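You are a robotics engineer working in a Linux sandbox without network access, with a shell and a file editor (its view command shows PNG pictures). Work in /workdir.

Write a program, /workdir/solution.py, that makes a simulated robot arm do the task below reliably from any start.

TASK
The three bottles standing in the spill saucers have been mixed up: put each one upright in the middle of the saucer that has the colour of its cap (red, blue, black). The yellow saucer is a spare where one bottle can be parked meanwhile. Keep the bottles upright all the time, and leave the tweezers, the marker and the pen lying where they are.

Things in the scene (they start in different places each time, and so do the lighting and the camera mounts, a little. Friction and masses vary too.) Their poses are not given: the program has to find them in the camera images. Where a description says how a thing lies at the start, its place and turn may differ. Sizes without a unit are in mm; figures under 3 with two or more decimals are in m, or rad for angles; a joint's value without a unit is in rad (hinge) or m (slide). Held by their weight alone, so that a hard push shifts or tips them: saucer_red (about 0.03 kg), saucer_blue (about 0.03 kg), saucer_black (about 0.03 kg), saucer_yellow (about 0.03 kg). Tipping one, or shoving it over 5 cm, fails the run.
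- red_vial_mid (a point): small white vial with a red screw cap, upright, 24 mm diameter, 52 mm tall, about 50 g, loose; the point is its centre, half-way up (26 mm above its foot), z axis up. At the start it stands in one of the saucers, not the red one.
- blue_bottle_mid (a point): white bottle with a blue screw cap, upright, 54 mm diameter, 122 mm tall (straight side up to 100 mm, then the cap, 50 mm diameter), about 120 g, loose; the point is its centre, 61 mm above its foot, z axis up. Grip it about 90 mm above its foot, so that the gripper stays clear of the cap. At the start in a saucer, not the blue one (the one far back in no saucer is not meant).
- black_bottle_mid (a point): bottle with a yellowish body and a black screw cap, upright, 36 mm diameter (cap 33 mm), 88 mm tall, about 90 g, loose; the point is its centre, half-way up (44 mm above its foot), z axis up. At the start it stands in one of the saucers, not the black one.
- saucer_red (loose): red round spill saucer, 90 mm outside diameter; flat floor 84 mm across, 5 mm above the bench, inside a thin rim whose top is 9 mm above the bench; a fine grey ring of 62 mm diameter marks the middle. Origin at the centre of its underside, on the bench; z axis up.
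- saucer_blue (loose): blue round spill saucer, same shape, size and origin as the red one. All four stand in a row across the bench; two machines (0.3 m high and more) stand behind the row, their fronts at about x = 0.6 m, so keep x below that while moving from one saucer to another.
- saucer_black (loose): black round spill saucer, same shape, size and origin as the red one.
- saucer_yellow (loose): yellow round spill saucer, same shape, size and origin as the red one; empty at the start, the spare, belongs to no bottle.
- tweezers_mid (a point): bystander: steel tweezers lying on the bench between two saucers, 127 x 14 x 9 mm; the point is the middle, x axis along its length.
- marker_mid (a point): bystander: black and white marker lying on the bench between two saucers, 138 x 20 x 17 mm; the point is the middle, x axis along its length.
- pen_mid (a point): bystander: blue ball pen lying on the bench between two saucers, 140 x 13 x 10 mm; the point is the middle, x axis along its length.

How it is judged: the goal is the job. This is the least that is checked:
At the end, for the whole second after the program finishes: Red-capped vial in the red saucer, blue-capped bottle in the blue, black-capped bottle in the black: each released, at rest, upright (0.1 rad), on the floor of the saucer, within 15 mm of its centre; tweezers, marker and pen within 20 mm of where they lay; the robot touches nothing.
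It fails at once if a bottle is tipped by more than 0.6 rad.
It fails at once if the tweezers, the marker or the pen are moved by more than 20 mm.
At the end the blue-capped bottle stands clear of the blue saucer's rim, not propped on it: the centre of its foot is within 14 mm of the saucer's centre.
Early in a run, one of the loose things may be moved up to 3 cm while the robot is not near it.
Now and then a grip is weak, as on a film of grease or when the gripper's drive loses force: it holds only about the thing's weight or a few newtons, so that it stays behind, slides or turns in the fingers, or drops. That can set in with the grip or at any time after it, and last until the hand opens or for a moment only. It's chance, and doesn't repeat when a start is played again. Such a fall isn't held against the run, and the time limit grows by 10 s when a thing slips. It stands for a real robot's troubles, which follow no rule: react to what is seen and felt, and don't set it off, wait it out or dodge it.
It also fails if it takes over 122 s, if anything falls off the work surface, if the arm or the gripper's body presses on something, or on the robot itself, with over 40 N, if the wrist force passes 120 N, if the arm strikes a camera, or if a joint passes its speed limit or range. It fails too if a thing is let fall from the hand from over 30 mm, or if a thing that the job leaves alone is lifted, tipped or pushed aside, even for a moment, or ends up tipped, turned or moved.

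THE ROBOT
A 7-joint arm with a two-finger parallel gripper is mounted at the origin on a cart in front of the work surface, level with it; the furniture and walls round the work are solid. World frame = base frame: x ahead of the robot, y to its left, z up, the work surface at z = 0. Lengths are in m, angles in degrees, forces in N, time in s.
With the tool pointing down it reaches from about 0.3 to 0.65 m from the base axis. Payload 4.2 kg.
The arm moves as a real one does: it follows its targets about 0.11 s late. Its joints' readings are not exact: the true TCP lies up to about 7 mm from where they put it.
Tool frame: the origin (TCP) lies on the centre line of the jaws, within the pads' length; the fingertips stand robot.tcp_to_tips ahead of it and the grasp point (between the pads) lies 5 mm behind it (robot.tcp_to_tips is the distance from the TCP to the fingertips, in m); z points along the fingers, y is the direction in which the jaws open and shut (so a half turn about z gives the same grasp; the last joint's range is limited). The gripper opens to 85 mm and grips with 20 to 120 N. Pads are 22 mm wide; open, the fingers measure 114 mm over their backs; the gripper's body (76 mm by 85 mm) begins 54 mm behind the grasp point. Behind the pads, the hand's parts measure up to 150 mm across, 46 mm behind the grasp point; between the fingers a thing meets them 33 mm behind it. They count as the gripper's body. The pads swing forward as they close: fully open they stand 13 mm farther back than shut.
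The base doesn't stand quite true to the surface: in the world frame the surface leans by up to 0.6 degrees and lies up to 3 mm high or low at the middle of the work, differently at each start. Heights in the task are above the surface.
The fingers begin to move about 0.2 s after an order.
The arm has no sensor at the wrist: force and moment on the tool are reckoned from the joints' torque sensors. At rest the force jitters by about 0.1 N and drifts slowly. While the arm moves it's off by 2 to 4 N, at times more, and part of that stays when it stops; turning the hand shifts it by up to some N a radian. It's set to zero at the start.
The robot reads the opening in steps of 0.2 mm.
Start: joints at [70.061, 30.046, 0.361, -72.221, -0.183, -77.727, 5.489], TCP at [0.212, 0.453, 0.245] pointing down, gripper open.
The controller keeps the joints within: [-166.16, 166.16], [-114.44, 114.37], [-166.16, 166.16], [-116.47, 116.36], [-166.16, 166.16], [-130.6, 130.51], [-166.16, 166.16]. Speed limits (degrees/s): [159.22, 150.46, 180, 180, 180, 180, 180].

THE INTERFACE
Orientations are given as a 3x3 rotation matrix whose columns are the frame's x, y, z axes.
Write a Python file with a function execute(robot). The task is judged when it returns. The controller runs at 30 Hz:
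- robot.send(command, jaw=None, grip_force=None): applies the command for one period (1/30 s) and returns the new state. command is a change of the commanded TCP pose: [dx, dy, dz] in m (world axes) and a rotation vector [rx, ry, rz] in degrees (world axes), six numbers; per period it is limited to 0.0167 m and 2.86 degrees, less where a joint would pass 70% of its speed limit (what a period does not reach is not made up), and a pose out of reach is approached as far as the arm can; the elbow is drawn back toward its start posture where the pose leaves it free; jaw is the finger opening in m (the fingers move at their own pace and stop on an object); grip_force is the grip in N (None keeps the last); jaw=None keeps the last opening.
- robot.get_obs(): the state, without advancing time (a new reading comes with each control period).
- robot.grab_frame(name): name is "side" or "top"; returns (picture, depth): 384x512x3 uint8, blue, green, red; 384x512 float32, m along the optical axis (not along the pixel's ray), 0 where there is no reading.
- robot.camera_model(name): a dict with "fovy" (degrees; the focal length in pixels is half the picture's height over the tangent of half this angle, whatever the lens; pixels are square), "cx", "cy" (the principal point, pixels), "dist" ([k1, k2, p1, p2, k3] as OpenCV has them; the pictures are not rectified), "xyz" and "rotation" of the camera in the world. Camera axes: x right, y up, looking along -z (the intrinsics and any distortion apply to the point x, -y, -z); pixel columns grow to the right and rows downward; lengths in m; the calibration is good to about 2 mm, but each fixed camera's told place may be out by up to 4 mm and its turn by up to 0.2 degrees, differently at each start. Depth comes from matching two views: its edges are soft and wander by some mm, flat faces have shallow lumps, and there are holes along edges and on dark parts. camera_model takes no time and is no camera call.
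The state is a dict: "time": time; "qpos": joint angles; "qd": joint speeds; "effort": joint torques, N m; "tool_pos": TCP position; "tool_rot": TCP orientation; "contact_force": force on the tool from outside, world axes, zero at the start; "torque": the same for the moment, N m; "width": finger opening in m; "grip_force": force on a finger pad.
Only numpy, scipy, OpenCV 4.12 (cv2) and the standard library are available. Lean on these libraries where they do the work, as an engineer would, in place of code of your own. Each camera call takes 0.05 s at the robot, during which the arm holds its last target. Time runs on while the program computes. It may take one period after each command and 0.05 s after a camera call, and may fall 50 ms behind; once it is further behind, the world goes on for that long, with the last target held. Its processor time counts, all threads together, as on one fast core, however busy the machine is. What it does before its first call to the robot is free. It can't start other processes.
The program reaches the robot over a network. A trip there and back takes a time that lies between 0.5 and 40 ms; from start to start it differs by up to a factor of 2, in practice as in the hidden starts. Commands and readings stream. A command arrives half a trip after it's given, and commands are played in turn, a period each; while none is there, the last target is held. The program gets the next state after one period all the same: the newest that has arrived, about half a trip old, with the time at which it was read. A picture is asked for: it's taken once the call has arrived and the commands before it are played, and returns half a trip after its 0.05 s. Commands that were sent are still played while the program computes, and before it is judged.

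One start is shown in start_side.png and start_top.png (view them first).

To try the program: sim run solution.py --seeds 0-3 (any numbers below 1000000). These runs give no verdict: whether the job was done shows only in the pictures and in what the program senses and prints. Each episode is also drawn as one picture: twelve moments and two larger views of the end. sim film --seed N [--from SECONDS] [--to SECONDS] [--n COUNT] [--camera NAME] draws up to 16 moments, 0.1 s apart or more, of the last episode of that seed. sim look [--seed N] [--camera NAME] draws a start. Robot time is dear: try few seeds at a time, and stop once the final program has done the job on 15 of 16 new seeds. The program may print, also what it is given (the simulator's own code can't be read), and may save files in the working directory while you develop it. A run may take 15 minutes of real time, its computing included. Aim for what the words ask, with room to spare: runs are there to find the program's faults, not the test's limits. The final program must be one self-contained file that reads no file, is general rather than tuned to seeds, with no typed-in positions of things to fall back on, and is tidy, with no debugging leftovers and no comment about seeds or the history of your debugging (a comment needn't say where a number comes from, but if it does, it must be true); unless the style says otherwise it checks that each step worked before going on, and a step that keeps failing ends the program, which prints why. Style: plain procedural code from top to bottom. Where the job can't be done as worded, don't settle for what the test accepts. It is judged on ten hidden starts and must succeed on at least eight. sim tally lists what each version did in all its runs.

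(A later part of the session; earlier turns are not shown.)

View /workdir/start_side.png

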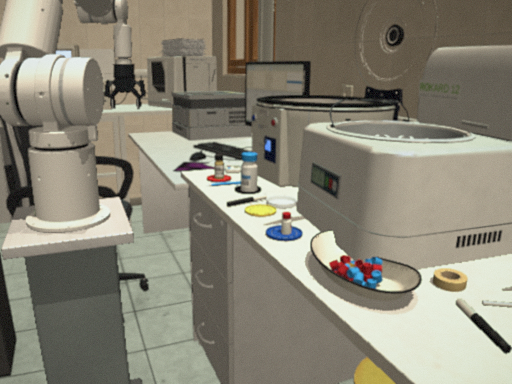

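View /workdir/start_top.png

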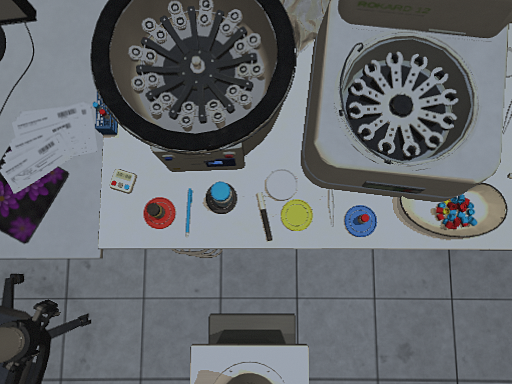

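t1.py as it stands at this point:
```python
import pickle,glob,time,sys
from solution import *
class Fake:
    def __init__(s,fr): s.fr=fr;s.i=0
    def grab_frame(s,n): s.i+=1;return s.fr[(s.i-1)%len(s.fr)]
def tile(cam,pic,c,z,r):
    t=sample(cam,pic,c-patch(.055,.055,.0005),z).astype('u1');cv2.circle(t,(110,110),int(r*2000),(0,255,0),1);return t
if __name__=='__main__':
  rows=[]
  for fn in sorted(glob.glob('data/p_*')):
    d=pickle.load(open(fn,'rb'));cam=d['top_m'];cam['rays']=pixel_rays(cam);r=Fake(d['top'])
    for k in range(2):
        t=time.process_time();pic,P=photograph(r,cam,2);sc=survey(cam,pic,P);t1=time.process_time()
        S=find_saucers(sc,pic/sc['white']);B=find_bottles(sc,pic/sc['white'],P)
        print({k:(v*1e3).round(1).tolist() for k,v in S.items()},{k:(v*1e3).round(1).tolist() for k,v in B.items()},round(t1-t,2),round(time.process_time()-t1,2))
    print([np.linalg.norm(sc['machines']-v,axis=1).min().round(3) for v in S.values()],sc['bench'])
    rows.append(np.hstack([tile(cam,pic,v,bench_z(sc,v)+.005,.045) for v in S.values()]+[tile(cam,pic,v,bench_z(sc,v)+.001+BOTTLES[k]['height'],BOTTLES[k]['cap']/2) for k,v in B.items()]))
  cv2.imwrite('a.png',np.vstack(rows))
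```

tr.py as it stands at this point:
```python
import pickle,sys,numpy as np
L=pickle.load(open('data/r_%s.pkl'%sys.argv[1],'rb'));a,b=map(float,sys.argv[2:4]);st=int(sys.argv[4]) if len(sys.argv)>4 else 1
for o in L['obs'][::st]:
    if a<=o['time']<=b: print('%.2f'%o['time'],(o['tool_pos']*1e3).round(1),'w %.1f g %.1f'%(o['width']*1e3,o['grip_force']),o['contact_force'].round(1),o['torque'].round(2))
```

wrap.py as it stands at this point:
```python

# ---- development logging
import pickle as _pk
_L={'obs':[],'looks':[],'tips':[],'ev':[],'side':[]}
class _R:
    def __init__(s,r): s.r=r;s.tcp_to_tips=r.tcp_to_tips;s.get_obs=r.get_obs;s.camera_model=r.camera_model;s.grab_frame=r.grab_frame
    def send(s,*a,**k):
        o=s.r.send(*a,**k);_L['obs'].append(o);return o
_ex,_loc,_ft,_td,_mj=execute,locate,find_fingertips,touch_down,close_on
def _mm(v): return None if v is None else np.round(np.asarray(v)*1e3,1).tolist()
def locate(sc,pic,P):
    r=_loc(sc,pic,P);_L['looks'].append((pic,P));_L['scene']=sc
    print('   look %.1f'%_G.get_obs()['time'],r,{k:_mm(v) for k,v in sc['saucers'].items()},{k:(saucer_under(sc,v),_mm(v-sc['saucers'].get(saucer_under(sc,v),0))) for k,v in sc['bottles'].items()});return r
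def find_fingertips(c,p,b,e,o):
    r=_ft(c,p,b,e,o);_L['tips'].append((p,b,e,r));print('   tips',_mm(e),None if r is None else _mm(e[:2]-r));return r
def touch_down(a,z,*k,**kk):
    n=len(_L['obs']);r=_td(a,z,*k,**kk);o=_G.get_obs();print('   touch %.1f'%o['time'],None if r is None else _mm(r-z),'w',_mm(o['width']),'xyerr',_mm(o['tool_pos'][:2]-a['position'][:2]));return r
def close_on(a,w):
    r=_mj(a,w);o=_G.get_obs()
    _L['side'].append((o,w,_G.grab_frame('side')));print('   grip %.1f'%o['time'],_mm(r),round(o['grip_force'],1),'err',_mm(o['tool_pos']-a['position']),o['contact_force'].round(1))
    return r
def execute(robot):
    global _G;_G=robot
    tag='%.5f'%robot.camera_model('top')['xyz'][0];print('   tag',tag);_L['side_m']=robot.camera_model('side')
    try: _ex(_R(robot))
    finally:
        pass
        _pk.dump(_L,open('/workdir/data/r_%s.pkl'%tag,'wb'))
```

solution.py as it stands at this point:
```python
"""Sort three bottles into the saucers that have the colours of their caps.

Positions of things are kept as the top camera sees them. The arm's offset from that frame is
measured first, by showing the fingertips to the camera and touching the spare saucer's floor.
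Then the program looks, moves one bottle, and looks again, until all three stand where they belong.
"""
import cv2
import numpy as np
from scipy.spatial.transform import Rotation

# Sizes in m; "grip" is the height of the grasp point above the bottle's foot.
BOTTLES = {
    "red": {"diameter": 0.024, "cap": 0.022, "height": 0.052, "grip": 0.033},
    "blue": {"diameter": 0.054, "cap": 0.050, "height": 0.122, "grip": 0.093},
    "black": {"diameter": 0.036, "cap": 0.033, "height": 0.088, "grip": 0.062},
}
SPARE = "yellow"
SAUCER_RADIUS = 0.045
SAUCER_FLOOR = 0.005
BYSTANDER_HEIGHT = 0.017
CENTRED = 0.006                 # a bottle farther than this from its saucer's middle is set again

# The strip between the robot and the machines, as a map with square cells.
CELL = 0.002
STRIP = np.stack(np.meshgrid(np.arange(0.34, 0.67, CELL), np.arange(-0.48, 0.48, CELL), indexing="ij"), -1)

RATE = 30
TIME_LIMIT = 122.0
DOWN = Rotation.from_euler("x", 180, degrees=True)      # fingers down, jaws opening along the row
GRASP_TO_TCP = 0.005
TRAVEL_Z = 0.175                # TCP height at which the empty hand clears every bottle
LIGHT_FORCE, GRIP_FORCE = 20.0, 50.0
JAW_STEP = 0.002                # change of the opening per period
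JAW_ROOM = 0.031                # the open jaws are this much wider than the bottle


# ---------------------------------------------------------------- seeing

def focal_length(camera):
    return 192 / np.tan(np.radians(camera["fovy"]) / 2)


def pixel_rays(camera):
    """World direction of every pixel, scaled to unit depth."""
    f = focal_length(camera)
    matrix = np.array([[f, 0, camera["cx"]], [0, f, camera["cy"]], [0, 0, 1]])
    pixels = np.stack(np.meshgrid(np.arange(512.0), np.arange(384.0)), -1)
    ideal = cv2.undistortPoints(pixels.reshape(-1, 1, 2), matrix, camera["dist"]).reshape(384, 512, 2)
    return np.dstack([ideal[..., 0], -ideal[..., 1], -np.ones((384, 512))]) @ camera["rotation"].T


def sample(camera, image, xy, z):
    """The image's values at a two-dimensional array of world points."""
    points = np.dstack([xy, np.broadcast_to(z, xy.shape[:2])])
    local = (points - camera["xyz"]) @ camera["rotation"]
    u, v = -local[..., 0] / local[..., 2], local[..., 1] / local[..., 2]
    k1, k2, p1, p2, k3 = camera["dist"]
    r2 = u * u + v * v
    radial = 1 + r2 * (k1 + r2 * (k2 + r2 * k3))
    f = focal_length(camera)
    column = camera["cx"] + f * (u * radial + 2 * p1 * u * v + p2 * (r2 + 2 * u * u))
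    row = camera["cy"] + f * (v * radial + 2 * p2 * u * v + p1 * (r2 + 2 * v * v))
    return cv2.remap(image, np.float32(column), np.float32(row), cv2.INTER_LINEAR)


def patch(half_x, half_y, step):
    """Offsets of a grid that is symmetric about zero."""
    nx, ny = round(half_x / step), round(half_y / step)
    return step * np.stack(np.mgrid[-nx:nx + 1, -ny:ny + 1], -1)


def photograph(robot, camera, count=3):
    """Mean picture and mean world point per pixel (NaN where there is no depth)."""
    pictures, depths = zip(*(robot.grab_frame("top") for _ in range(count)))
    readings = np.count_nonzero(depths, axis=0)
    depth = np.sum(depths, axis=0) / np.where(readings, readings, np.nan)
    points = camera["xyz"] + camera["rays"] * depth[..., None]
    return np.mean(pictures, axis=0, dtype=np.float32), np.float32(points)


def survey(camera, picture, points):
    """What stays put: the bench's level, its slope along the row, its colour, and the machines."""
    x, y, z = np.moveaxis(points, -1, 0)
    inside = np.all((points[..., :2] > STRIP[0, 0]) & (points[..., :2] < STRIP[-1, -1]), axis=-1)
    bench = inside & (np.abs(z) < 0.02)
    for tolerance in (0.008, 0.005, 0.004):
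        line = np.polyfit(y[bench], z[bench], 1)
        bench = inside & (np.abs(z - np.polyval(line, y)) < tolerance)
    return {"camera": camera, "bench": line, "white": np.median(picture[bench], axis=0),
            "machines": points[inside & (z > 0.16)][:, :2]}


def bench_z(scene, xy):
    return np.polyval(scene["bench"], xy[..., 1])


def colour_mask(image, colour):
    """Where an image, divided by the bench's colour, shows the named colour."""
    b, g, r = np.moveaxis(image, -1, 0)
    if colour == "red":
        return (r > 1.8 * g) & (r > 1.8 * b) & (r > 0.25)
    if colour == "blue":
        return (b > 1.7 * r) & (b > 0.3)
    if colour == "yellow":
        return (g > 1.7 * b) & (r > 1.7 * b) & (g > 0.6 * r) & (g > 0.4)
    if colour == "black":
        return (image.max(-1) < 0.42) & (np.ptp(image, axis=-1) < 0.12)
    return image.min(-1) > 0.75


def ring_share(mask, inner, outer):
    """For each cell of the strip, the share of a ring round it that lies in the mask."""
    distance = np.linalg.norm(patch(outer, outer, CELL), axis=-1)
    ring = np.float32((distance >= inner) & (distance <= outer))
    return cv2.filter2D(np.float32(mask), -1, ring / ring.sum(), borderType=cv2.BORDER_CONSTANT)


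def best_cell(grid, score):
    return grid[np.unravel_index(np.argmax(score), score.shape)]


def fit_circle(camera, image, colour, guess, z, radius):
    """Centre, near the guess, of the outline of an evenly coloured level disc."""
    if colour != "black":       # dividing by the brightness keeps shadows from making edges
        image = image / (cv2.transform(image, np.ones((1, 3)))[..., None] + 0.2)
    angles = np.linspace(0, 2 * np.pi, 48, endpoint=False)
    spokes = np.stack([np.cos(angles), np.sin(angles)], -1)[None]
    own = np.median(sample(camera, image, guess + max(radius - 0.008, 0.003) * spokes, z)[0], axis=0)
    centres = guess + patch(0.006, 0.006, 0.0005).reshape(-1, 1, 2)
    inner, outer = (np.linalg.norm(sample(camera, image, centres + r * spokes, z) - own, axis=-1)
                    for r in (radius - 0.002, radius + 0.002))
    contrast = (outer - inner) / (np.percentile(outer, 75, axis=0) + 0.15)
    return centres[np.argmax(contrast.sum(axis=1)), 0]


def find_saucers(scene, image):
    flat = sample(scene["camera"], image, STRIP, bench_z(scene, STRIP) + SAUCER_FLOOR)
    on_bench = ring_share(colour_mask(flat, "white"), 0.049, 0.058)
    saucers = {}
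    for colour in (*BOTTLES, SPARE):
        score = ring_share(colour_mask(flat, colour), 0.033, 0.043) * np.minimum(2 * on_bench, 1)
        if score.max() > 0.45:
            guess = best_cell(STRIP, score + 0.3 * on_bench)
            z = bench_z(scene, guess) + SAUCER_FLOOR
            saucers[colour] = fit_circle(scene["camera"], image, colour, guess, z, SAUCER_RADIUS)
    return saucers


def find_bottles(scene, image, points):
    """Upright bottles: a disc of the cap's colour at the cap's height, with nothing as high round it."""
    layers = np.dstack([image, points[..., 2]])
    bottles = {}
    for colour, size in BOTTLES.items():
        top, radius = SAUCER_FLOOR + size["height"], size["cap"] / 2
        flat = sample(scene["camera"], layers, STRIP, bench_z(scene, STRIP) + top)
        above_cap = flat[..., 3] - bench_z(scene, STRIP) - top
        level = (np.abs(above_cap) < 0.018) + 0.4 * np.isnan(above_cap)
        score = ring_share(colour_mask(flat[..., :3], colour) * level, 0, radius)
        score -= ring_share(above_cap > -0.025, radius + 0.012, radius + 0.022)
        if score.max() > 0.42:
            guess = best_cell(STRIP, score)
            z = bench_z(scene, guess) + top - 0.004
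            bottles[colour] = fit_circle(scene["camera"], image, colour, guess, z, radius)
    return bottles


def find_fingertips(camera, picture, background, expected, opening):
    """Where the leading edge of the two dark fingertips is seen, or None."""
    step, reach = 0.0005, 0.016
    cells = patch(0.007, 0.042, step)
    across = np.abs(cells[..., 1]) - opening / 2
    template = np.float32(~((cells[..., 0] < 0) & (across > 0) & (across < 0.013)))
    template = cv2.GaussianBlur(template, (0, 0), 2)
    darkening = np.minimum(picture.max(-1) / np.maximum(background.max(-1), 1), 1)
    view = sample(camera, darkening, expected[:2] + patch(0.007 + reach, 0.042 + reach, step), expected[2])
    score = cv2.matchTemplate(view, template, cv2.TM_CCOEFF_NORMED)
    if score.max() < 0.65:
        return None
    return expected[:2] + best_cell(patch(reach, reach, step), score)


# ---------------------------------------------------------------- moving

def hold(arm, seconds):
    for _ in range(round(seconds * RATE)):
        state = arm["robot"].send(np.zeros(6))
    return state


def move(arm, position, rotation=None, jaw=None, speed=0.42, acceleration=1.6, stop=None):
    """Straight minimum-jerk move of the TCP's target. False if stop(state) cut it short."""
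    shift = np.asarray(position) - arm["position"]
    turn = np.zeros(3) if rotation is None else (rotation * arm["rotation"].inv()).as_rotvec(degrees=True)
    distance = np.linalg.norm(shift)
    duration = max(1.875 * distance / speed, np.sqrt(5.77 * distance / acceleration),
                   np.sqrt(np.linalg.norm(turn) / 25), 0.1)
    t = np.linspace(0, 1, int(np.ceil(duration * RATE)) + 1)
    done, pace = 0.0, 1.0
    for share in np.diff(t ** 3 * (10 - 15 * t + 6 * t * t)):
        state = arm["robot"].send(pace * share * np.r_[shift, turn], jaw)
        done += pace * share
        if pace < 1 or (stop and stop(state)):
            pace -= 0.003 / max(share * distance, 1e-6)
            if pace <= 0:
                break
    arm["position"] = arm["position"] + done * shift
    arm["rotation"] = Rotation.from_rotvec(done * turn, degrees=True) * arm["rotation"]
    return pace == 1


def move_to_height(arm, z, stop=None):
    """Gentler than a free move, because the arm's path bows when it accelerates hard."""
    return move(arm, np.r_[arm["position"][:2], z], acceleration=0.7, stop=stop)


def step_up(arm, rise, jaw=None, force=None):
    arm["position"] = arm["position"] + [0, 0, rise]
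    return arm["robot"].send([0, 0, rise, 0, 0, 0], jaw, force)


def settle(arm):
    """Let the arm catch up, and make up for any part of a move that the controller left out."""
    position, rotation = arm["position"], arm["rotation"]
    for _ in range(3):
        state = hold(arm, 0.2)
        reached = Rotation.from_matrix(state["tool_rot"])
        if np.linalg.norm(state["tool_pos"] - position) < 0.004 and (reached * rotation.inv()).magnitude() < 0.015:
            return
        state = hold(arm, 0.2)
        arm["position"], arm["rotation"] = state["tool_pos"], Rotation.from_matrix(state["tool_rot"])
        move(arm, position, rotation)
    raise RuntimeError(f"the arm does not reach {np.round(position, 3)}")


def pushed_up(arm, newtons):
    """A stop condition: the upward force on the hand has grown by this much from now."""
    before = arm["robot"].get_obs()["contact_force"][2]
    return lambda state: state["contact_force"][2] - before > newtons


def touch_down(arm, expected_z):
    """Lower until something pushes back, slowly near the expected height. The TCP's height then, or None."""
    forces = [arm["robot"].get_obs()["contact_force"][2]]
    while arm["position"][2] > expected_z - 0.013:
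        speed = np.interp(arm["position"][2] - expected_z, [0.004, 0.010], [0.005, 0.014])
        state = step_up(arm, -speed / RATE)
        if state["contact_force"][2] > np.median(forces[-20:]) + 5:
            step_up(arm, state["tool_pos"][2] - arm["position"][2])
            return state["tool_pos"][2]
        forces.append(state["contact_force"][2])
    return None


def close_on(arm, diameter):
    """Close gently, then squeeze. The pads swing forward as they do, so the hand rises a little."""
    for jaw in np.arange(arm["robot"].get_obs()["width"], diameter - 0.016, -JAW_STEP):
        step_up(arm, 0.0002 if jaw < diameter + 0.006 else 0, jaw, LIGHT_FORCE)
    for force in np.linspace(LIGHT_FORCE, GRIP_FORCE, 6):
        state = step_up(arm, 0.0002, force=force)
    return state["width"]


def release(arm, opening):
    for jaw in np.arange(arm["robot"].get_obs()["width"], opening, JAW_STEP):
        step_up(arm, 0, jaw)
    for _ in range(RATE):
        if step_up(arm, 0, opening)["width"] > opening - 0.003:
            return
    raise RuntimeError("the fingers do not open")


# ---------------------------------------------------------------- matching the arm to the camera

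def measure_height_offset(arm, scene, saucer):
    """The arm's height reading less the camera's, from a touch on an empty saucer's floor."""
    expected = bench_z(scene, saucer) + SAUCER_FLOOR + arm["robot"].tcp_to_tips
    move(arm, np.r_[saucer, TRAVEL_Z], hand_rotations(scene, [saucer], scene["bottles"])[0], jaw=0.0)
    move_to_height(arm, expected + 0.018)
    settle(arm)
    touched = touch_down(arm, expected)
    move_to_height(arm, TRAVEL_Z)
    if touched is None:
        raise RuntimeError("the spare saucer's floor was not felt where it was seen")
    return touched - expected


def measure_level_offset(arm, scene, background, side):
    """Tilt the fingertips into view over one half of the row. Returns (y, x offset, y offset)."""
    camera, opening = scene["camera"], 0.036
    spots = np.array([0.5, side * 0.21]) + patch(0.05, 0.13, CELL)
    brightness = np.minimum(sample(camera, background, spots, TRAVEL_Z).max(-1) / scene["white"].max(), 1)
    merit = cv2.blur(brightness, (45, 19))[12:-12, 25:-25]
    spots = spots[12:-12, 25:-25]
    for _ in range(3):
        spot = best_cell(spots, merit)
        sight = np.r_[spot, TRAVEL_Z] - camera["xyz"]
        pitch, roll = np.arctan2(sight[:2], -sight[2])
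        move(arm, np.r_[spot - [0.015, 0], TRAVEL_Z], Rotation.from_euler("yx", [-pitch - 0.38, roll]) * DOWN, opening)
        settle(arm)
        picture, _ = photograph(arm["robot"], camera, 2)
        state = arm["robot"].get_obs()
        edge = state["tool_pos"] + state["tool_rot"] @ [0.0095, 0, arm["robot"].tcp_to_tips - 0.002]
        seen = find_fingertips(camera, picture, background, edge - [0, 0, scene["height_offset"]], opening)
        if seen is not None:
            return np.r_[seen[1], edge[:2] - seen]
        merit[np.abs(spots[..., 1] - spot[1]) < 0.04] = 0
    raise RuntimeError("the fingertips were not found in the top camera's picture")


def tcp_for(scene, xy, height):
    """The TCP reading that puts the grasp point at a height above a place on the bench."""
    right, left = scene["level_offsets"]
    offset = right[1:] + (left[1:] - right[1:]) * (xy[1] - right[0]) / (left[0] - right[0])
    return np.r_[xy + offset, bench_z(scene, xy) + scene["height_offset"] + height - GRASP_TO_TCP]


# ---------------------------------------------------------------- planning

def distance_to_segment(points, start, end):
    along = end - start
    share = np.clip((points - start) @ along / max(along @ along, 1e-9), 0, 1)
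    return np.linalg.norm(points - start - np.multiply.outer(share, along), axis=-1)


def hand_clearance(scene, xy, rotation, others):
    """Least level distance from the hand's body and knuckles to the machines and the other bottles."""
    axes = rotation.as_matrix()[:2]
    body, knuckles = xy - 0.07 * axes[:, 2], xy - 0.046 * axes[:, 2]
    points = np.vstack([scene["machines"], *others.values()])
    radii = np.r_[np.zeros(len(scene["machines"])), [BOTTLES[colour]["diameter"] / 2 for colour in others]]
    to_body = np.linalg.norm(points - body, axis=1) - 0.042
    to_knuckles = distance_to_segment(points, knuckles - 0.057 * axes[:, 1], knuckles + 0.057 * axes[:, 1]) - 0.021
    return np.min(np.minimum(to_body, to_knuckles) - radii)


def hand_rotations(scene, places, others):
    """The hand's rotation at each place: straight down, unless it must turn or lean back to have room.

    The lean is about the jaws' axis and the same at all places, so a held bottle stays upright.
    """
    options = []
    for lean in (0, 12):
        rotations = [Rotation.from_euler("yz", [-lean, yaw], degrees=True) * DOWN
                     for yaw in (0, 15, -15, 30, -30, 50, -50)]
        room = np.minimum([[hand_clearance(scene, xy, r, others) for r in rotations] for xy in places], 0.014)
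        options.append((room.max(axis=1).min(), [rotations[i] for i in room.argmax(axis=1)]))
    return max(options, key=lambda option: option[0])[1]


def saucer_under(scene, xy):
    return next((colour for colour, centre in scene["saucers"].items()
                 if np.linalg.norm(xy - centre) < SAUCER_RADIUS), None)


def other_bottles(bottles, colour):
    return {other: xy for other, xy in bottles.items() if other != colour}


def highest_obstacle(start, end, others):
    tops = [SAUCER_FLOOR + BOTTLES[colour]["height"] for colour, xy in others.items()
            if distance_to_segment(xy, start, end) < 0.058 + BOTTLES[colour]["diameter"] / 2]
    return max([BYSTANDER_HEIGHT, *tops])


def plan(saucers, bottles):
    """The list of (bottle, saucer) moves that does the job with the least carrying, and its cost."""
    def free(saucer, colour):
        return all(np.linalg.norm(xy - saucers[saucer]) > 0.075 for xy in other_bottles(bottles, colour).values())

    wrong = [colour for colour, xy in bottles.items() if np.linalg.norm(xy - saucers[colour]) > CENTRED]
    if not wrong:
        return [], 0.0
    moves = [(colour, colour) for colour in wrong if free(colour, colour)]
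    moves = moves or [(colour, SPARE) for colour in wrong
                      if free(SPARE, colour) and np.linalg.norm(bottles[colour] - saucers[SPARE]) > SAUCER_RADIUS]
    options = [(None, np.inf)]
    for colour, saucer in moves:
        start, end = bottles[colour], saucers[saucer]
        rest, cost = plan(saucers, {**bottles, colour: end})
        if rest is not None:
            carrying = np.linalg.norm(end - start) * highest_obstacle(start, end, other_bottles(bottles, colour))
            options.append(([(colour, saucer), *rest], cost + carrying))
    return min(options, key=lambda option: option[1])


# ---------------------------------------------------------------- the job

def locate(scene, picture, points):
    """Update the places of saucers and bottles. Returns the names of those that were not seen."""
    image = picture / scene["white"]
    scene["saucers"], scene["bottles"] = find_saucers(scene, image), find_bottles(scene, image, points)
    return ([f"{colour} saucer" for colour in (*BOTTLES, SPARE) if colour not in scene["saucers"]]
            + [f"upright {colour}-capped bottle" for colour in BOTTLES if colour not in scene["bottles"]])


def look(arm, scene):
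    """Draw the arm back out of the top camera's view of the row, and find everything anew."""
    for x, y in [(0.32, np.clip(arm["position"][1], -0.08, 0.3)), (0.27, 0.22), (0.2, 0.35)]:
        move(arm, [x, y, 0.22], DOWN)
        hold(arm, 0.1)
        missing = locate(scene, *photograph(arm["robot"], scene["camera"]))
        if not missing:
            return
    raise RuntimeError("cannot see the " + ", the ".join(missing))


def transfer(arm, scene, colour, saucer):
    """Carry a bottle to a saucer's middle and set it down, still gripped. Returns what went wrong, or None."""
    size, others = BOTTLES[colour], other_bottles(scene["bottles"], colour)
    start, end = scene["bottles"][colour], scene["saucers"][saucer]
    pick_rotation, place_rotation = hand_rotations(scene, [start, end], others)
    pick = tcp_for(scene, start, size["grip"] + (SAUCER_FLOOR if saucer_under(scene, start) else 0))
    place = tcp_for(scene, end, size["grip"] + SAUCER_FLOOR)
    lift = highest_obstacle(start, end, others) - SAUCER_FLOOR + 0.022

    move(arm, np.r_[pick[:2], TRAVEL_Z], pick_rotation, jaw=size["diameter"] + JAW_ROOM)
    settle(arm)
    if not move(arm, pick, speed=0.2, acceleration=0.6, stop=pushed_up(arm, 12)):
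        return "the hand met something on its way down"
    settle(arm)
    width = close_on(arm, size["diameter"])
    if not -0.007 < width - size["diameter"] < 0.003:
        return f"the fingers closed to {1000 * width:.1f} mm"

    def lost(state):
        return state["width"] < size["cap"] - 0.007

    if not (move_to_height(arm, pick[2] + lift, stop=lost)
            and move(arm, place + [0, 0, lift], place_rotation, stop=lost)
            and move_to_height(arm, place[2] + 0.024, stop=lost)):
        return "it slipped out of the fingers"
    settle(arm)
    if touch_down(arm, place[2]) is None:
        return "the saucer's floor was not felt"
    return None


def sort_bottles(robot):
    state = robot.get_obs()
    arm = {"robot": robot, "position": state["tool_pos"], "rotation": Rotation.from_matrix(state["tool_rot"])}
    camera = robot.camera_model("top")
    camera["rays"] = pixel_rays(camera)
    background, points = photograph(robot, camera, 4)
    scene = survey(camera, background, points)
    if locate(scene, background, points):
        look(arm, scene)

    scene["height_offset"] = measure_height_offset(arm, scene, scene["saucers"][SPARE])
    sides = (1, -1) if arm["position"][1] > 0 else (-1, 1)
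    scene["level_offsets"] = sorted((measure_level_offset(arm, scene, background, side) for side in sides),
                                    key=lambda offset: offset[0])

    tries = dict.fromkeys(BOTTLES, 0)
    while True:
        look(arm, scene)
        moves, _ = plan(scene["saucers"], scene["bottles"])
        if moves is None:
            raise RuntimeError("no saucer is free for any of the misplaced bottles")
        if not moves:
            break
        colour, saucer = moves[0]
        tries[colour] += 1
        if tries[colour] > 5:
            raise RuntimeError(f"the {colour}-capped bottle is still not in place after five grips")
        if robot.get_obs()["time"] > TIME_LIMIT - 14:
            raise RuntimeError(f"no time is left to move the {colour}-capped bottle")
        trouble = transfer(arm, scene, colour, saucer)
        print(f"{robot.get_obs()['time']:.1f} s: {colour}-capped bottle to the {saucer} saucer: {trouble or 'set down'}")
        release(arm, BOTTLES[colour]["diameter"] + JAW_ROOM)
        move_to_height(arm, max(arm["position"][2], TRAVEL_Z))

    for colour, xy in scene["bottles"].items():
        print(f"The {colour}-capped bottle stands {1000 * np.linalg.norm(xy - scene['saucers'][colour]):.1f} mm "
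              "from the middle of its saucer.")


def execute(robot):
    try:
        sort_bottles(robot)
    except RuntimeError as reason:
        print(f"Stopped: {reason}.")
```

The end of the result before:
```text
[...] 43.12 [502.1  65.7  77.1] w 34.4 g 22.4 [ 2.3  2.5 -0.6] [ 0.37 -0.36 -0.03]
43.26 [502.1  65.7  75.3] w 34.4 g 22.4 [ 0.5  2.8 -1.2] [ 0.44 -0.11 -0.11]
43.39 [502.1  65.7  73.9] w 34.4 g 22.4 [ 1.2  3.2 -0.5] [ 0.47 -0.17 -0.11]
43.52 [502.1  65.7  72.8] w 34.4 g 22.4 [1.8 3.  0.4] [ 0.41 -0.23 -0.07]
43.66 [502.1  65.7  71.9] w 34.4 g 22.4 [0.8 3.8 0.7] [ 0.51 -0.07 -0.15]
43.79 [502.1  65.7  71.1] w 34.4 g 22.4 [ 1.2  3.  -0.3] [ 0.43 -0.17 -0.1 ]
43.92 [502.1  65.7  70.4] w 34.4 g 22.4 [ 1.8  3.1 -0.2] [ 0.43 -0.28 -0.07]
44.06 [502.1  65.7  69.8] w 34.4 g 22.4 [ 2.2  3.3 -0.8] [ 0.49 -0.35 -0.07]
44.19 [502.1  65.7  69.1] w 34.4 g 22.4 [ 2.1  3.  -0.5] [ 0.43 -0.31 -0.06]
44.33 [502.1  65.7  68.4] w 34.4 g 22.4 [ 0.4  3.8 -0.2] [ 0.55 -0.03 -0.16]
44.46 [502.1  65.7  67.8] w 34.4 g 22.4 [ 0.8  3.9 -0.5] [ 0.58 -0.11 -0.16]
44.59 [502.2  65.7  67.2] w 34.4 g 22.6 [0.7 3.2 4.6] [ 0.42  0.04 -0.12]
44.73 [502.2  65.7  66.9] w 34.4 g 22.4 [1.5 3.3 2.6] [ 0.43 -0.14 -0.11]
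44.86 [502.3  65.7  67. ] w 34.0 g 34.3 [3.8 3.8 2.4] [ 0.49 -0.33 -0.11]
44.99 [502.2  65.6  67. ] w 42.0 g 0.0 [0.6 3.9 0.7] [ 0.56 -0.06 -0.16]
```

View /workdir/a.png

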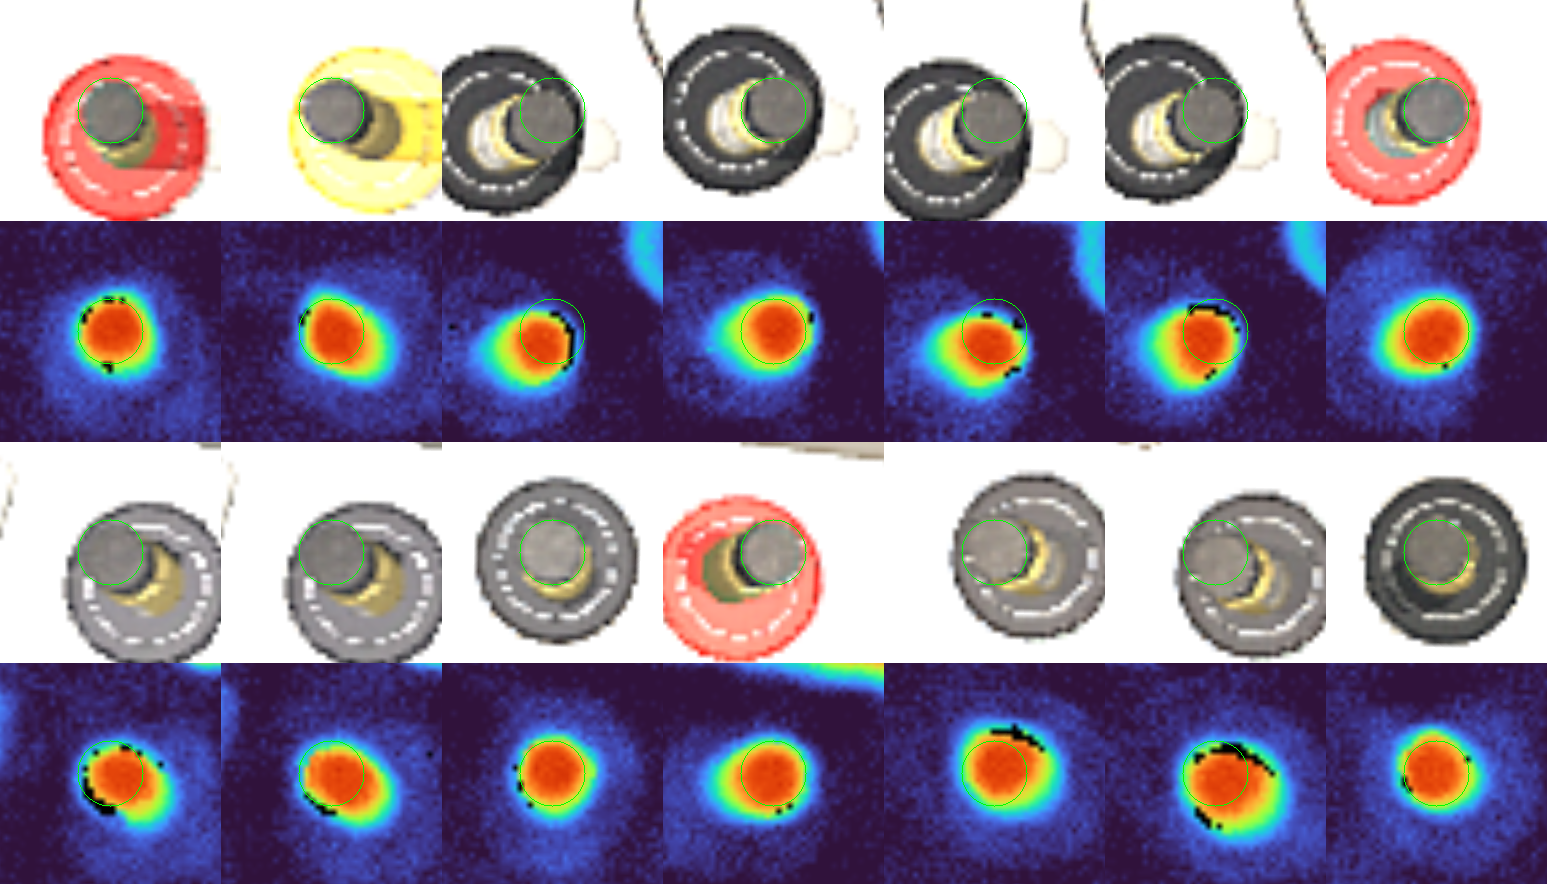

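```bash
cd /workdir; cat > t4.py <<'E'
from t1 import *
def plateau(cam,P,guess,z,radius):
    cells=guess+patch(radius+.01,radius+.01,.001)
    h=sample(cam,P[...,2].copy(),cells,z)
    top=np.nanmedian(h[np.linalg.norm(cells-guess,axis=-1)<radius/2])
    w=np.clip(np.nan_to_num((h-top+.014)/.008),0,1)
    return np.average(cells.reshape(-1,2),axis=0,weights=w.ravel())
def fit2(camera,image,guess,z,radius,s):
    angles = np.linspace(0, 2 * np.pi, 48, endpoint=False)
    spokes = np.stack([np.cos(angles), np.sin(angles)], -1)[None]
    own = np.median(sample(camera, image, guess + max(radius - 0.008, 0.003) * spokes, z)[0], axis=0)
    centres = guess + patch(0.004, 0.004, 0.0005).reshape(-1, 1, 2)
    inner, outer = (np.tanh(np.linalg.norm(sample(camera, image, centres + r * spokes, z) - own, axis=-1)/s) for r in (radius - 0.002, radius + 0.002))
    return centres[np.argmax((outer-inner).sum(axis=1)), 0]
E={}
for fn in sorted(glob.glob('data/r_*')):
  L=pickle.load(open(fn,'rb'));sc=L['scene'];cam=sc['camera']
  for i,(pic,P) in enumerate(L['looks']):
    locate(sc,pic,P)
    for c,v in sc['bottles'].items():
        z=bench_z(sc,v)+.005+BOTTLES[c]['height'];r=BOTTLES[c]['cap']/2;p=plateau(cam,P,v,z-.004,r);s=saucer_under(sc,v)
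        q=fit2(cam,pic/sc['white'],p,z,r,.08)
        if s!=c: E.setdefault(c,[]).append(np.r_[p-v,q-v]*1e3)
        elif c!='blue': print(fn[7:14],i,c,*[((u-sc['saucers'][s])*1e3).round(1) for u in (v,p,q)])
for c in E: print(c,np.mean(E[c],0).round(1),np.std(E[c],0).round(1),np.abs(E[c]).max(0).round(1))
T=[]
for t in ('0.35427','0.35842','0.38202','0.34804'):
  L=pickle.load(open('data/r_%s.pkl'%t,'rb'));m=L['side_m']
  for o,w,(im,d) in L['side'][:4]:
    q=(o['tool_pos']-m['xyz'])@m['rotation']*[1,-1,-1];c=q[:2]/q[2]*focal_length(m)+[m['cx'],m['cy']];n=int(85/q[2])
    T.append(cv2.resize(cv2.getRectSubPix(im,(n,n),tuple(c)),(360,360),interpolation=cv2.INTER_CUBIC))
cv2.imwrite('a.png',np.vstack([np.hstack(T[i:i+4]) for i in range(0,16,4)]))
E
python3 t4.py
```

View /workdir/a.png

```text
0.34804 4 black [-7.   1.5] [-3.4 -3.3] [-7.4  0.7]
0.34804 5 red [2.  1.5] [0.8 0. ] [ 3.3 -1. ]
0.34804 5 black [2.5 3.5] [-2.8 -2.6] [-5.3  0.9]
0.35427 3 red [ 1.5 -0.5] [ 3.6 -0.8] [1.6 0.7]
0.35427 4 red [ 1.5 -0.5] [ 4.2 -2. ] [1.7 0.5]
0.35427 5 red [ 1.5 -0.5] [ 3. -2.] [1.5 1. ]
0.35427 5 black [ 3. -6.] [-4.1  0.1] [-3.1  0.1]
0.35427 6 red [ 1.5 -0.5] [ 3.1 -2.3] [1.6 0.7]
0.35427 6 black [-7.5  3. ] [-7.   0.9] [-5.   0.4]
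0.35427 7 red [1.5 0. ] [ 3.2 -2.9] [1.7 0.6]
0.35427 7 black [ 9.  -3.5] [ 1.  -0.1] [ 2.5 -1.6]
0.35427 8 red [ 1.5 -0.5] [ 4.9 -2.3] [1.9 0.7]
0.35427 8 black [-3.  -7.5] [-8.3 -0.8] [-6.8 -1.3]
0.35842 4 black [4.5 2.5] [ 2.  -4.3] [ 2.  -1.3]
0.35842 5 red [1. 2.] [-1.2  2.5] [ 2.3 -0.5]
0.35842 5 black [4.5 2.5] [ 1.1 -3.3] [2.1 0.2]
0.38202 4 black [-3. -1.] [-1.7 -1.6] [-4.2 -1.6]
0.38202 5 red [ 1.  -0.5] [ 0.1 -2.1] [2.1 0.4]
0.38202 5 black [-3. -1.] [-1.7 -1.5] [-3.2 -1.5]
0.38355 4 black [ 0.5 -2. ] [-1.5  2. ] [-0. -2.]
0.38355 5 red [-0.5 -2. ] [2.5 1.4] [-0.  -0.6]
0.38355 5 black [-1. -1.] [-2.1  1.1] [-0.1 -2.9]
0.38355 6 red [-0.5 -2. ] [1.7 1.6] [-0.3 -0.4]
0.38355 6 black [ 0.5 -2. ] [-1.5  1.1] [ 0.  -2.4]
0.38355 7 red [-0.5 -2. ] [3.  1.2] [-0.5 -0.3]
0.38355 7 black [-1.5 -1. ] [-0.2  0.5] [ 0.3 -3.5]
red [-0.5 -0.9 -0.1 -0.2] [1.3 1.5 1.3 1.4] [3.  3.4 2.1 3.8]
blue [-0.7 -0.5  0.  -0. ] [1.1 1.9 2.  3.3] [2.6 3.3 5.1 5.4]
black [-1.4  1.  -1.5 -0.4] [1.5 2.6 0.9 2.3] [3.4 4.7 3.9 5.1]
```

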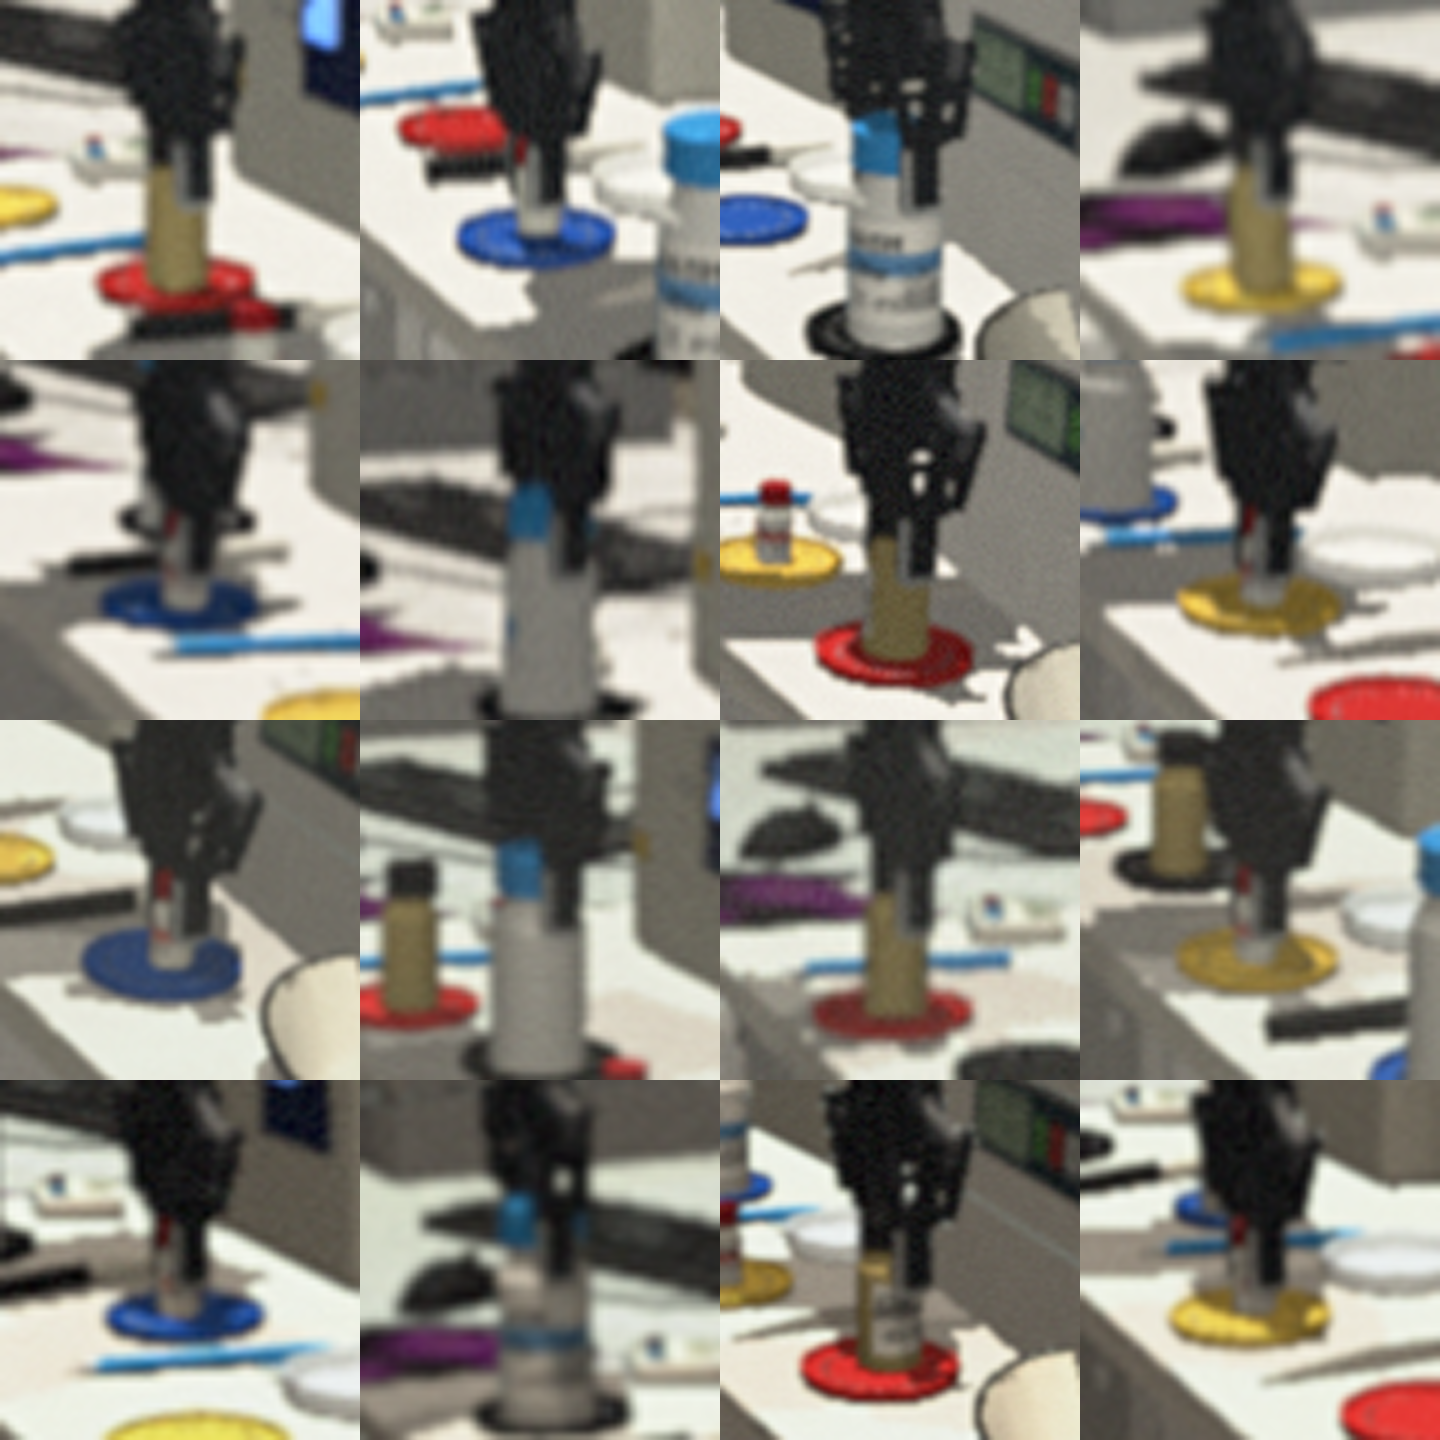

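```bash
cd /workdir; python3 - <<'E'
s=open('solution.py').read()
def rep(a,b):
    global s
    assert s.count(a)==1,a
    s=s.replace(a,b)
def between(a,b,t):
    global s
    i=s.index(a);j=s.index(b,i);s=s[:i]+t+s[j:]
rep('"cap": 0.022, "height"','"cap": 0.022, "cap_height": 0.012, "height"')
rep('"cap": 0.050, "height"','"cap": 0.050, "cap_height": 0.022, "height"')
rep('"cap": 0.033, "height"','"cap": 0.033, "cap_height": 0.016, "height"')
rep('CENTRED = 0.006 ','CENTRED = 0.007 ')
between('def fit_circle','def find_saucers','''def fit_outline(camera, image, colour, guess, top, thickness, radius):
    """Axis, near the guess, of an evenly coloured upright cylinder, from its outline in the picture."""
    if colour != "black":       # dividing by the brightness keeps shadows from making edges
        image = image / (cv2.transform(image, np.ones((1, 3)))[..., None] + 0.2)
    angles = np.linspace(0, 2 * np.pi, 48, endpoint=False)
    spokes = np.stack([np.cos(angles), np.sin(angles)], -1)[None]
    z = top - thickness * (spokes @ (camera["xyz"][:2] - guess) > 0)    # the near side shows its lower edge
    own = np.median(sample(camera, image, guess + max(radius - 0.008, 0.003) * spokes, top)[0], axis=0)
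    centres = guess + patch(0.006, 0.006, 0.0005).reshape(-1, 1, 2)
    inner, outer = (np.linalg.norm(sample(camera, image, centres + r * spokes, z) - own, axis=-1)
                    for r in (radius - 0.002, radius + 0.002))
    contrast = (outer - inner) / (np.percentile(outer, 75, axis=0) + 0.15)
    return centres[np.argmax(contrast.sum(axis=1)), 0]


def fit_plateau(camera, heights, guess, top, radius):
    """Middle of a cap's flat top, from depth alone."""
    cells = guess + patch(radius + 0.01, radius + 0.01, 0.001)
    z = sample(camera, heights, cells, top - 0.006)
    level = np.nanpercentile(z, 90)
    weights = np.clip(np.nan_to_num((z - level + 0.014) / 0.008), 1e-6, 1)
    return np.average(cells.reshape(-1, 2), axis=0, weights=weights.ravel())


''')
between('            z = bench_z(scene, guess) + SAUCER_FLOOR','    return saucers','''            top = bench_z(scene, guess) + SAUCER_RIM
            saucers[colour] = fit_outline(scene["camera"], image, colour, guess, top, SAUCER_RIM, SAUCER_RADIUS)
''')
rep('SAUCER_FLOOR = 0.005\n','SAUCER_FLOOR = 0.005\nSAUCER_RIM = 0.009\n')
between('        if score.max() > 0.42:','    return bottles','''        if score.max() < 0.42:
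            continue
        xy = best_cell(STRIP, score)
        z = bench_z(scene, xy) + top
        xy = fit_plateau(scene["camera"], points[..., 2], xy, z, radius)
        if not colour == saucer_under(scene, xy) == "black":    # black on black shows no outline
            xy = fit_outline(scene["camera"], image, colour, xy, z, size["cap_height"], radius)
        bottles[colour] = xy
''')
i=s.index('def saucer_under');j=s.index('def other_bottles');f=s[i:j];s=s[:i]+s[j:]
rep('def find_bottles',f+'def find_bottles')
rep('''    scene["saucers"], scene["bottles"] = find_saucers(scene, image), find_bottles(scene, image, points)
''','''    scene["saucers"] = find_saucers(scene, image)
    scene["bottles"] = find_bottles(scene, image, points)
''')
between('def move(arm','        state = arm["robot"].send(pace','''def move(arm, position, rotation=None, jaw=None, speed=0.42, acceleration=1.5, stop=None):
    """Smooth straight move of the TCP's target. False if stop(state) cut it short."""
    shift = np.asarray(position) - arm["position"]
    turn = np.zeros(3) if rotation is None else (rotation * arm["rotation"].inv()).as_rotvec(degrees=True)
    distance, angle = np.linalg.norm(shift), np.linalg.norm(turn)
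    cruise = max(distance / speed, np.sqrt(np.pi / 2 * distance / acceleration), angle / 50, 0.07)
    ramp = max(np.pi / 2 * distance / cruise / acceleration, angle / cruise / 100, 0.07)
    shares = np.convolve(np.ones(int(np.ceil(cruise * RATE))), windows.cosine(int(np.ceil(ramp * RATE))))
    done, pace = 0.0, 1.0
    for share in shares / shares.sum():
''')
rep('from scipy.spatial','from scipy.signal import windows\nfrom scipy.spatial')
between('def touch_down','def release','''def touch_down(arm, expected_z, doubt, back_off):
    """Lower until something pushes back, creeping within doubt of the expected height.

    Returns the TCP's height at the touch, or None.
    """
    forces = [arm["robot"].get_obs()["contact_force"][2]]
    while arm["position"][2] > expected_z - doubt - 0.006:
        speed = np.interp(arm["position"][2] - expected_z - doubt, [0, 0.006], [0.004, 0.014])
        state = step_up(arm, -speed / RATE)
        if state["contact_force"][2] > np.median(forces[-20:]) + 4.5:
            step_up(arm, state["tool_pos"][2] + back_off - arm["position"][2])
            return state["tool_pos"][2]
        forces.append(state["contact_force"][2])
    return None


def grip(arm, diameter):
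    """Close lightly and squeeze only while lifting off: squeezing swings the pads down."""
    for jaw in np.arange(arm["robot"].get_obs()["width"], diameter - 0.014, -JAW_STEP):
        step_up(arm, 0, jaw, LIGHT_FORCE)
    move_to_height(arm, arm["position"][2] + 0.004)
    for force in np.linspace(LIGHT_FORCE, GRIP_FORCE, 5):
        step_up(arm, 0, force=force)
    return hold(arm, 0.13)


''')
rep('''    move_to_height(arm, expected + 0.018)
    settle(arm)
    touched = touch_down(arm, expected)''','''    move_to_height(arm, expected + 0.018)
    settle(arm)
    touched = touch_down(arm, expected, 0.009, 0.003)''')
rep('''np.array([0.5, side * 0.21]) + patch(0.05, 0.13, CELL)''','''np.array([0.5, side * 0.225]) + patch(0.05, 0.12, CELL)''')
between('def transfer','def sort_bottles','''def set_down(arm, z, margin):
    """Lower the held bottle, feeling for the ground over the last margin. True if it was felt."""
    move_to_height(arm, min(arm["position"][2], z + margin), stop=pushed_up(arm, 10))
    settle(arm)
    return touch_down(arm, z, 0.003, 0.0003) is not None


def transfer(arm, scene, colour, saucer):
    """Carry a bottle to a saucer's middle and set it down, still gripped. Returns what went wrong, or None."""
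    size, others = BOTTLES[colour], other_bottles(scene["bottles"], colour)
    start, end = scene["bottles"][colour], scene["saucers"][saucer]
    pick_rotation, place_rotation = hand_rotations(scene, [start, end], others)
    pick = tcp_for(scene, start, size["grip"] + (SAUCER_FLOOR if saucer_under(scene, start) else 0))
    place = tcp_for(scene, end, size["grip"] + SAUCER_FLOOR)
    lift = highest_obstacle(start, end, others) - SAUCER_FLOOR + 0.024

    move(arm, np.r_[pick[:2], TRAVEL_Z], pick_rotation, jaw=size["diameter"] + JAW_ROOM)
    settle(arm)
    if not move(arm, pick, speed=0.2, acceleration=0.6, stop=pushed_up(arm, 12)):
        return "the hand met something on its way down"
    settle(arm)
    held = grip(arm, size["diameter"])

    def lost(state):
        return state["width"] < size["cap"] - 0.007

    def weak(state):
        return state["grip_force"] < 0.6 * GRIP_FORCE or state["width"] < held["width"] - 0.0015

    if not -0.007 < held["width"] - size["diameter"] < 0.003:
        set_down(arm, pick[2], LONGEST_SLIDE)
        return f"the fingers closed to {1000 * held['width']:.1f} mm"
    if not move_to_height(arm, pick[2] + lift, stop=weak):
        if lost(hold(arm, 0.1)):
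            return "it stayed behind"
        set_down(arm, pick[2], LONGEST_SLIDE)
        return "the grip was weak, so it was put back"
    if not move(arm, place + [0, 0, lift], place_rotation, stop=lost):
        return "it slipped out of the fingers"
    if not set_down(arm, place[2], LONGEST_SLIDE if weak(arm["robot"].get_obs()) else 0.022):
        return "the saucer's floor was not felt"
    return None


''')
rep('JAW_STEP = ','LONGEST_SLIDE = 0.045           # how far a bottle can slide down between the pads and still be held\nJAW_STEP = ')
open('solution.py','w').write(s)
s=open('wrap.py').read()
s=s.replace('close_on','grip').replace("_L['side'].append((o,w,_G.grab_frame('side')));print('   grip %.1f'%o['time'],_mm(r)","print('   grip %.1f'%o['time'],_mm(r['width'])").replace("{k:_mm(v) for k,v in sc['saucers'].items()},","{k:_mm(v) for k,v in sc['saucers'].items() if np.linalg.norm(v-_S.setdefault(k,v*0))>.002 and not _S.update({k:v})},").replace("_L={","_S={};_L={")
open('wrap.py','w').write(s)
E
cat > t4.py <<'E'
from t1 import *
E={}
for fn in sorted(glob.glob('data/r_*')):
  L=pickle.load(open(fn,'rb'));sc=L['scene'];cam=sc['camera']
  for i,(pic,P) in enumerate(L['looks']):
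    assert not locate(sc,pic,P)
    print(fn[7:14],i,{c:(saucer_under(sc,v),((v-sc['saucers'][saucer_under(sc,v)])*1e3).round(1).tolist()) for c,v in sc['bottles'].items()})
    for c,v in sc['bottles'].items():
        z=bench_z(sc,v)+.005+BOTTLES[c]['height'];r=BOTTLES[c]['cap']/2;p=fit_plateau(cam,P[...,2],v,z,r);s=saucer_under(sc,v)
        if s!=c: E.setdefault(c,[]).append((p-v)*1e3*np.sign(v))
for c in E: print(c,np.mean(E[c],0).round(1),np.std(E[c],0).round(1),np.abs(E[c]).max(0).round(1))
E
python3 t4.py
```

```text
0.34804 0 {'red': ('blue', [-2.1, 5.3]), 'blue': ('black', [-4.6, -6.9]), 'black': ('red', [5.1, -2.4])}
0.34804 1 {'red': ('blue', [-2.0, 5.5]), 'blue': ('black', [-4.7, -7.1]), 'black': ('red', [6.2, -2.0])}
0.34804 2 {'red': ('yellow', [1.1, 1.0]), 'blue': ('black', [-4.6, -6.9]), 'black': ('red', [7.3, -1.5])}
0.34804 3 {'red': ('yellow', [1.1, 1.2]), 'blue': ('blue', [0.6, -1.3]), 'black': ('red', [6.5, -1.9])}
0.34804 4 {'red': ('yellow', [1.3, 1.2]), 'blue': ('blue', [0.6, -1.1]), 'black': ('black', [-3.2, -2.8])}
0.34804 5 {'red': ('red', [2.0, -0.2]), 'blue': ('blue', [0.7, -1.0]), 'black': ('black', [-2.6, -2.2])}
0.35427 0 {'red': ('blue', [0.4, 3.9]), 'blue': ('black', [1.7, -5.2]), 'black': ('red', [3.8, 2.7])}
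0.35427 1 {'red': ('blue', [0.4, 4.1]), 'blue': ('black', [1.9, -5.1]), 'black': ('red', [1.5, 0.0])}
0.35427 2 {'red': ('blue', [0.3, 3.8]), 'blue': ('black', [1.6, -4.9]), 'black': ('yellow', [1.8, 4.2])}
0.35427 3 {'red': ('red', [3.1, 0.4]), 'blue': ('black', [1.7, -5.0]), 'black': ('yellow', [1.9, 4.1])}
0.35427 4 {'red': ('red', [2.6, 0.6]), 'blue': ('blue', [0.8, -1.5]), 'black': ('yellow', [3.8, 3.2])}
0.35427 5 {'red': ('red', [2.9, 0.6]), 'blue': ('blue', [1.2, -1.6]), 'black': ('black', [-3.9, -0.4])}
0.35427 6 {'red': ('red', [3.0, 0.3]), 'blue': ('blue', [1.0, -1.6]), 'black': ('black', [-6.9, 0.6])}
0.35427 7 {'red': ('red', [2.8, 0.7]), 'blue': ('blue', [1.1, -2.0]), 'black': ('black', [1.2, -0.6])}
0.35427 8 {'red': ('red', [3.0, 0.4]), 'blue': ('blue', [0.7, -2.0]), 'black': ('black', [-8.2, -1.2])}
0.35842 0 {'red': ('blue', [1.4, -3.3]), 'blue': ('black', [-4.5, 0.8]), 'black': ('red', [-2.9, 2.0])}
0.35842 1 {'red': ('blue', [1.5, -3.5]), 'blue': ('black', [-4.1, 0.6]), 'black': ('red', [-2.7, 1.8])}
0.35842 2 {'red': ('yellow', [-0.7, 0.2]), 'blue': ('black', [-4.6, 0.6]), 'black': ('red', [-2.9, 0.8])}
0.35842 3 {'red': ('yellow', [-0.7, 0.4]), 'blue': ('blue', [-0.5, 0.1]), 'black': ('red', [-2.9, 1.1])}
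0.35842 4 {'red': ('yellow', [-0.6, -0.0]), 'blue': ('blue', [-0.0, 0.1]), 'black': ('black', [2.8, -3.4])}
0.35842 5 {'red': ('red', [2.6, -0.3]), 'blue': ('blue', [-0.5, 0.2]), 'black': ('black', [1.9, -2.4])}
0.37019 0 {'red': ('blue', [1.2, 1.9]), 'blue': ('black', [0.9, 2.7]), 'black': ('red', [0.5, 4.0])}
0.37019 1 {'red': ('blue', [1.4, 2.1]), 'blue': ('black', [0.8, 2.8]), 'black': ('red', [0.6, 4.3])}
0.37019 2 {'red': ('blue', [1.2, 2.0]), 'blue': ('black', [0.9, -0.3]), 'black': ('red', [0.6, 4.2])}
0.37019 3 {'red': ('blue', [1.4, 1.9]), 'blue': ('black', [0.3, -2.9]), 'black': ('red', [0.5, 4.6])}
0.37019 4 {'red': ('blue', [1.4, 1.8]), 'blue': ('black', [0.3, -4.6]), 'black': ('red', [0.6, 4.5])}
0.37019 5 {'red': ('blue', [1.2, 1.6]), 'blue': ('black', [-0.3, -7.5]), 'black': ('red', [0.6, 4.4])}
0.37019 6 {'red': ('blue', [1.4, 1.9]), 'blue': ('black', [-0.4, -9.8]), 'black': ('red', [0.5, 4.2])}
0.38202 0 {'red': ('blue', [4.3, -1.2]), 'blue': ('black', [-2.4, -2.4]), 'black': ('red', [4.0, 0.7])}
0.38202 1 {'red': ('blue', [4.4, -1.3]), 'blue': ('black', [-2.5, -2.1]), 'black': ('red', [3.9, 1.0])}
0.38202 2 {'red': ('yellow', [-0.4, 0.7]), 'blue': ('black', [-2.7, -2.4]), 'black': ('red', [3.8, 1.1])}
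0.38202 3 {'red': ('yellow', [-0.1, 0.7]), 'blue': ('blue', [-1.6, 2.6]), 'black': ('red', [3.7, 1.0])}
0.38202 4 {'red': ('yellow', [-0.3, 0.8]), 'blue': ('blue', [-1.3, 2.6]), 'black': ('black', [-1.2, -1.6])}
0.38202 5 {'red': ('red', [1.3, 0.2]), 'blue': ('blue', [-1.5, 2.5]), 'black': ('black', [-1.2, -1.3])}
0.38355 0 {'red': ('blue', [-4.0, -1.9]), 'blue': ('black', [-1.0, 6.0]), 'black': ('red', [1.9, -7.1])}
0.38355 1 {'red': ('blue', [-3.9, -2.2]), 'blue': ('black', [-0.8, 5.5]), 'black': ('red', [2.2, -6.0])}
0.38355 2 {'red': ('blue', [-4.3, -1.9]), 'blue': ('black', [-0.8, 5.3]), 'black': ('red', [1.8, -6.4])}
0.38355 3 {'red': ('blue', [-4.2, -2.2]), 'blue': ('yellow', [1.2, -0.7]), 'black': ('red', [2.1, -6.2])}
0.38355 4 {'red': ('blue', [-4.1, -2.1]), 'blue': ('yellow', [1.0, -0.4]), 'black': ('black', [-1.4, 2.6])}
0.38355 5 {'red': ('red', [-0.4, -1.4]), 'blue': ('yellow', [1.2, -0.4]), 'black': ('black', [-1.9, 1.5])}
0.38355 6 {'red': ('red', [-0.4, -1.2]), 'blue': ('yellow', [2.2, -0.8]), 'black': ('black', [-1.3, 1.6])}
0.38355 7 {'red': ('red', [-0.4, -1.5]), 'blue': ('blue', [5.1, -1.6]), 'black': ('black', [0.0, 1.0])}
red [-0.4 -0.5] [1.1 1.5] [2.5 3.5]
blue [-0.5 -0.4] [1.1 1.5] [2. 3.]
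black [-0.9 -0.9] [2.2 2.8] [6. 6.]
```

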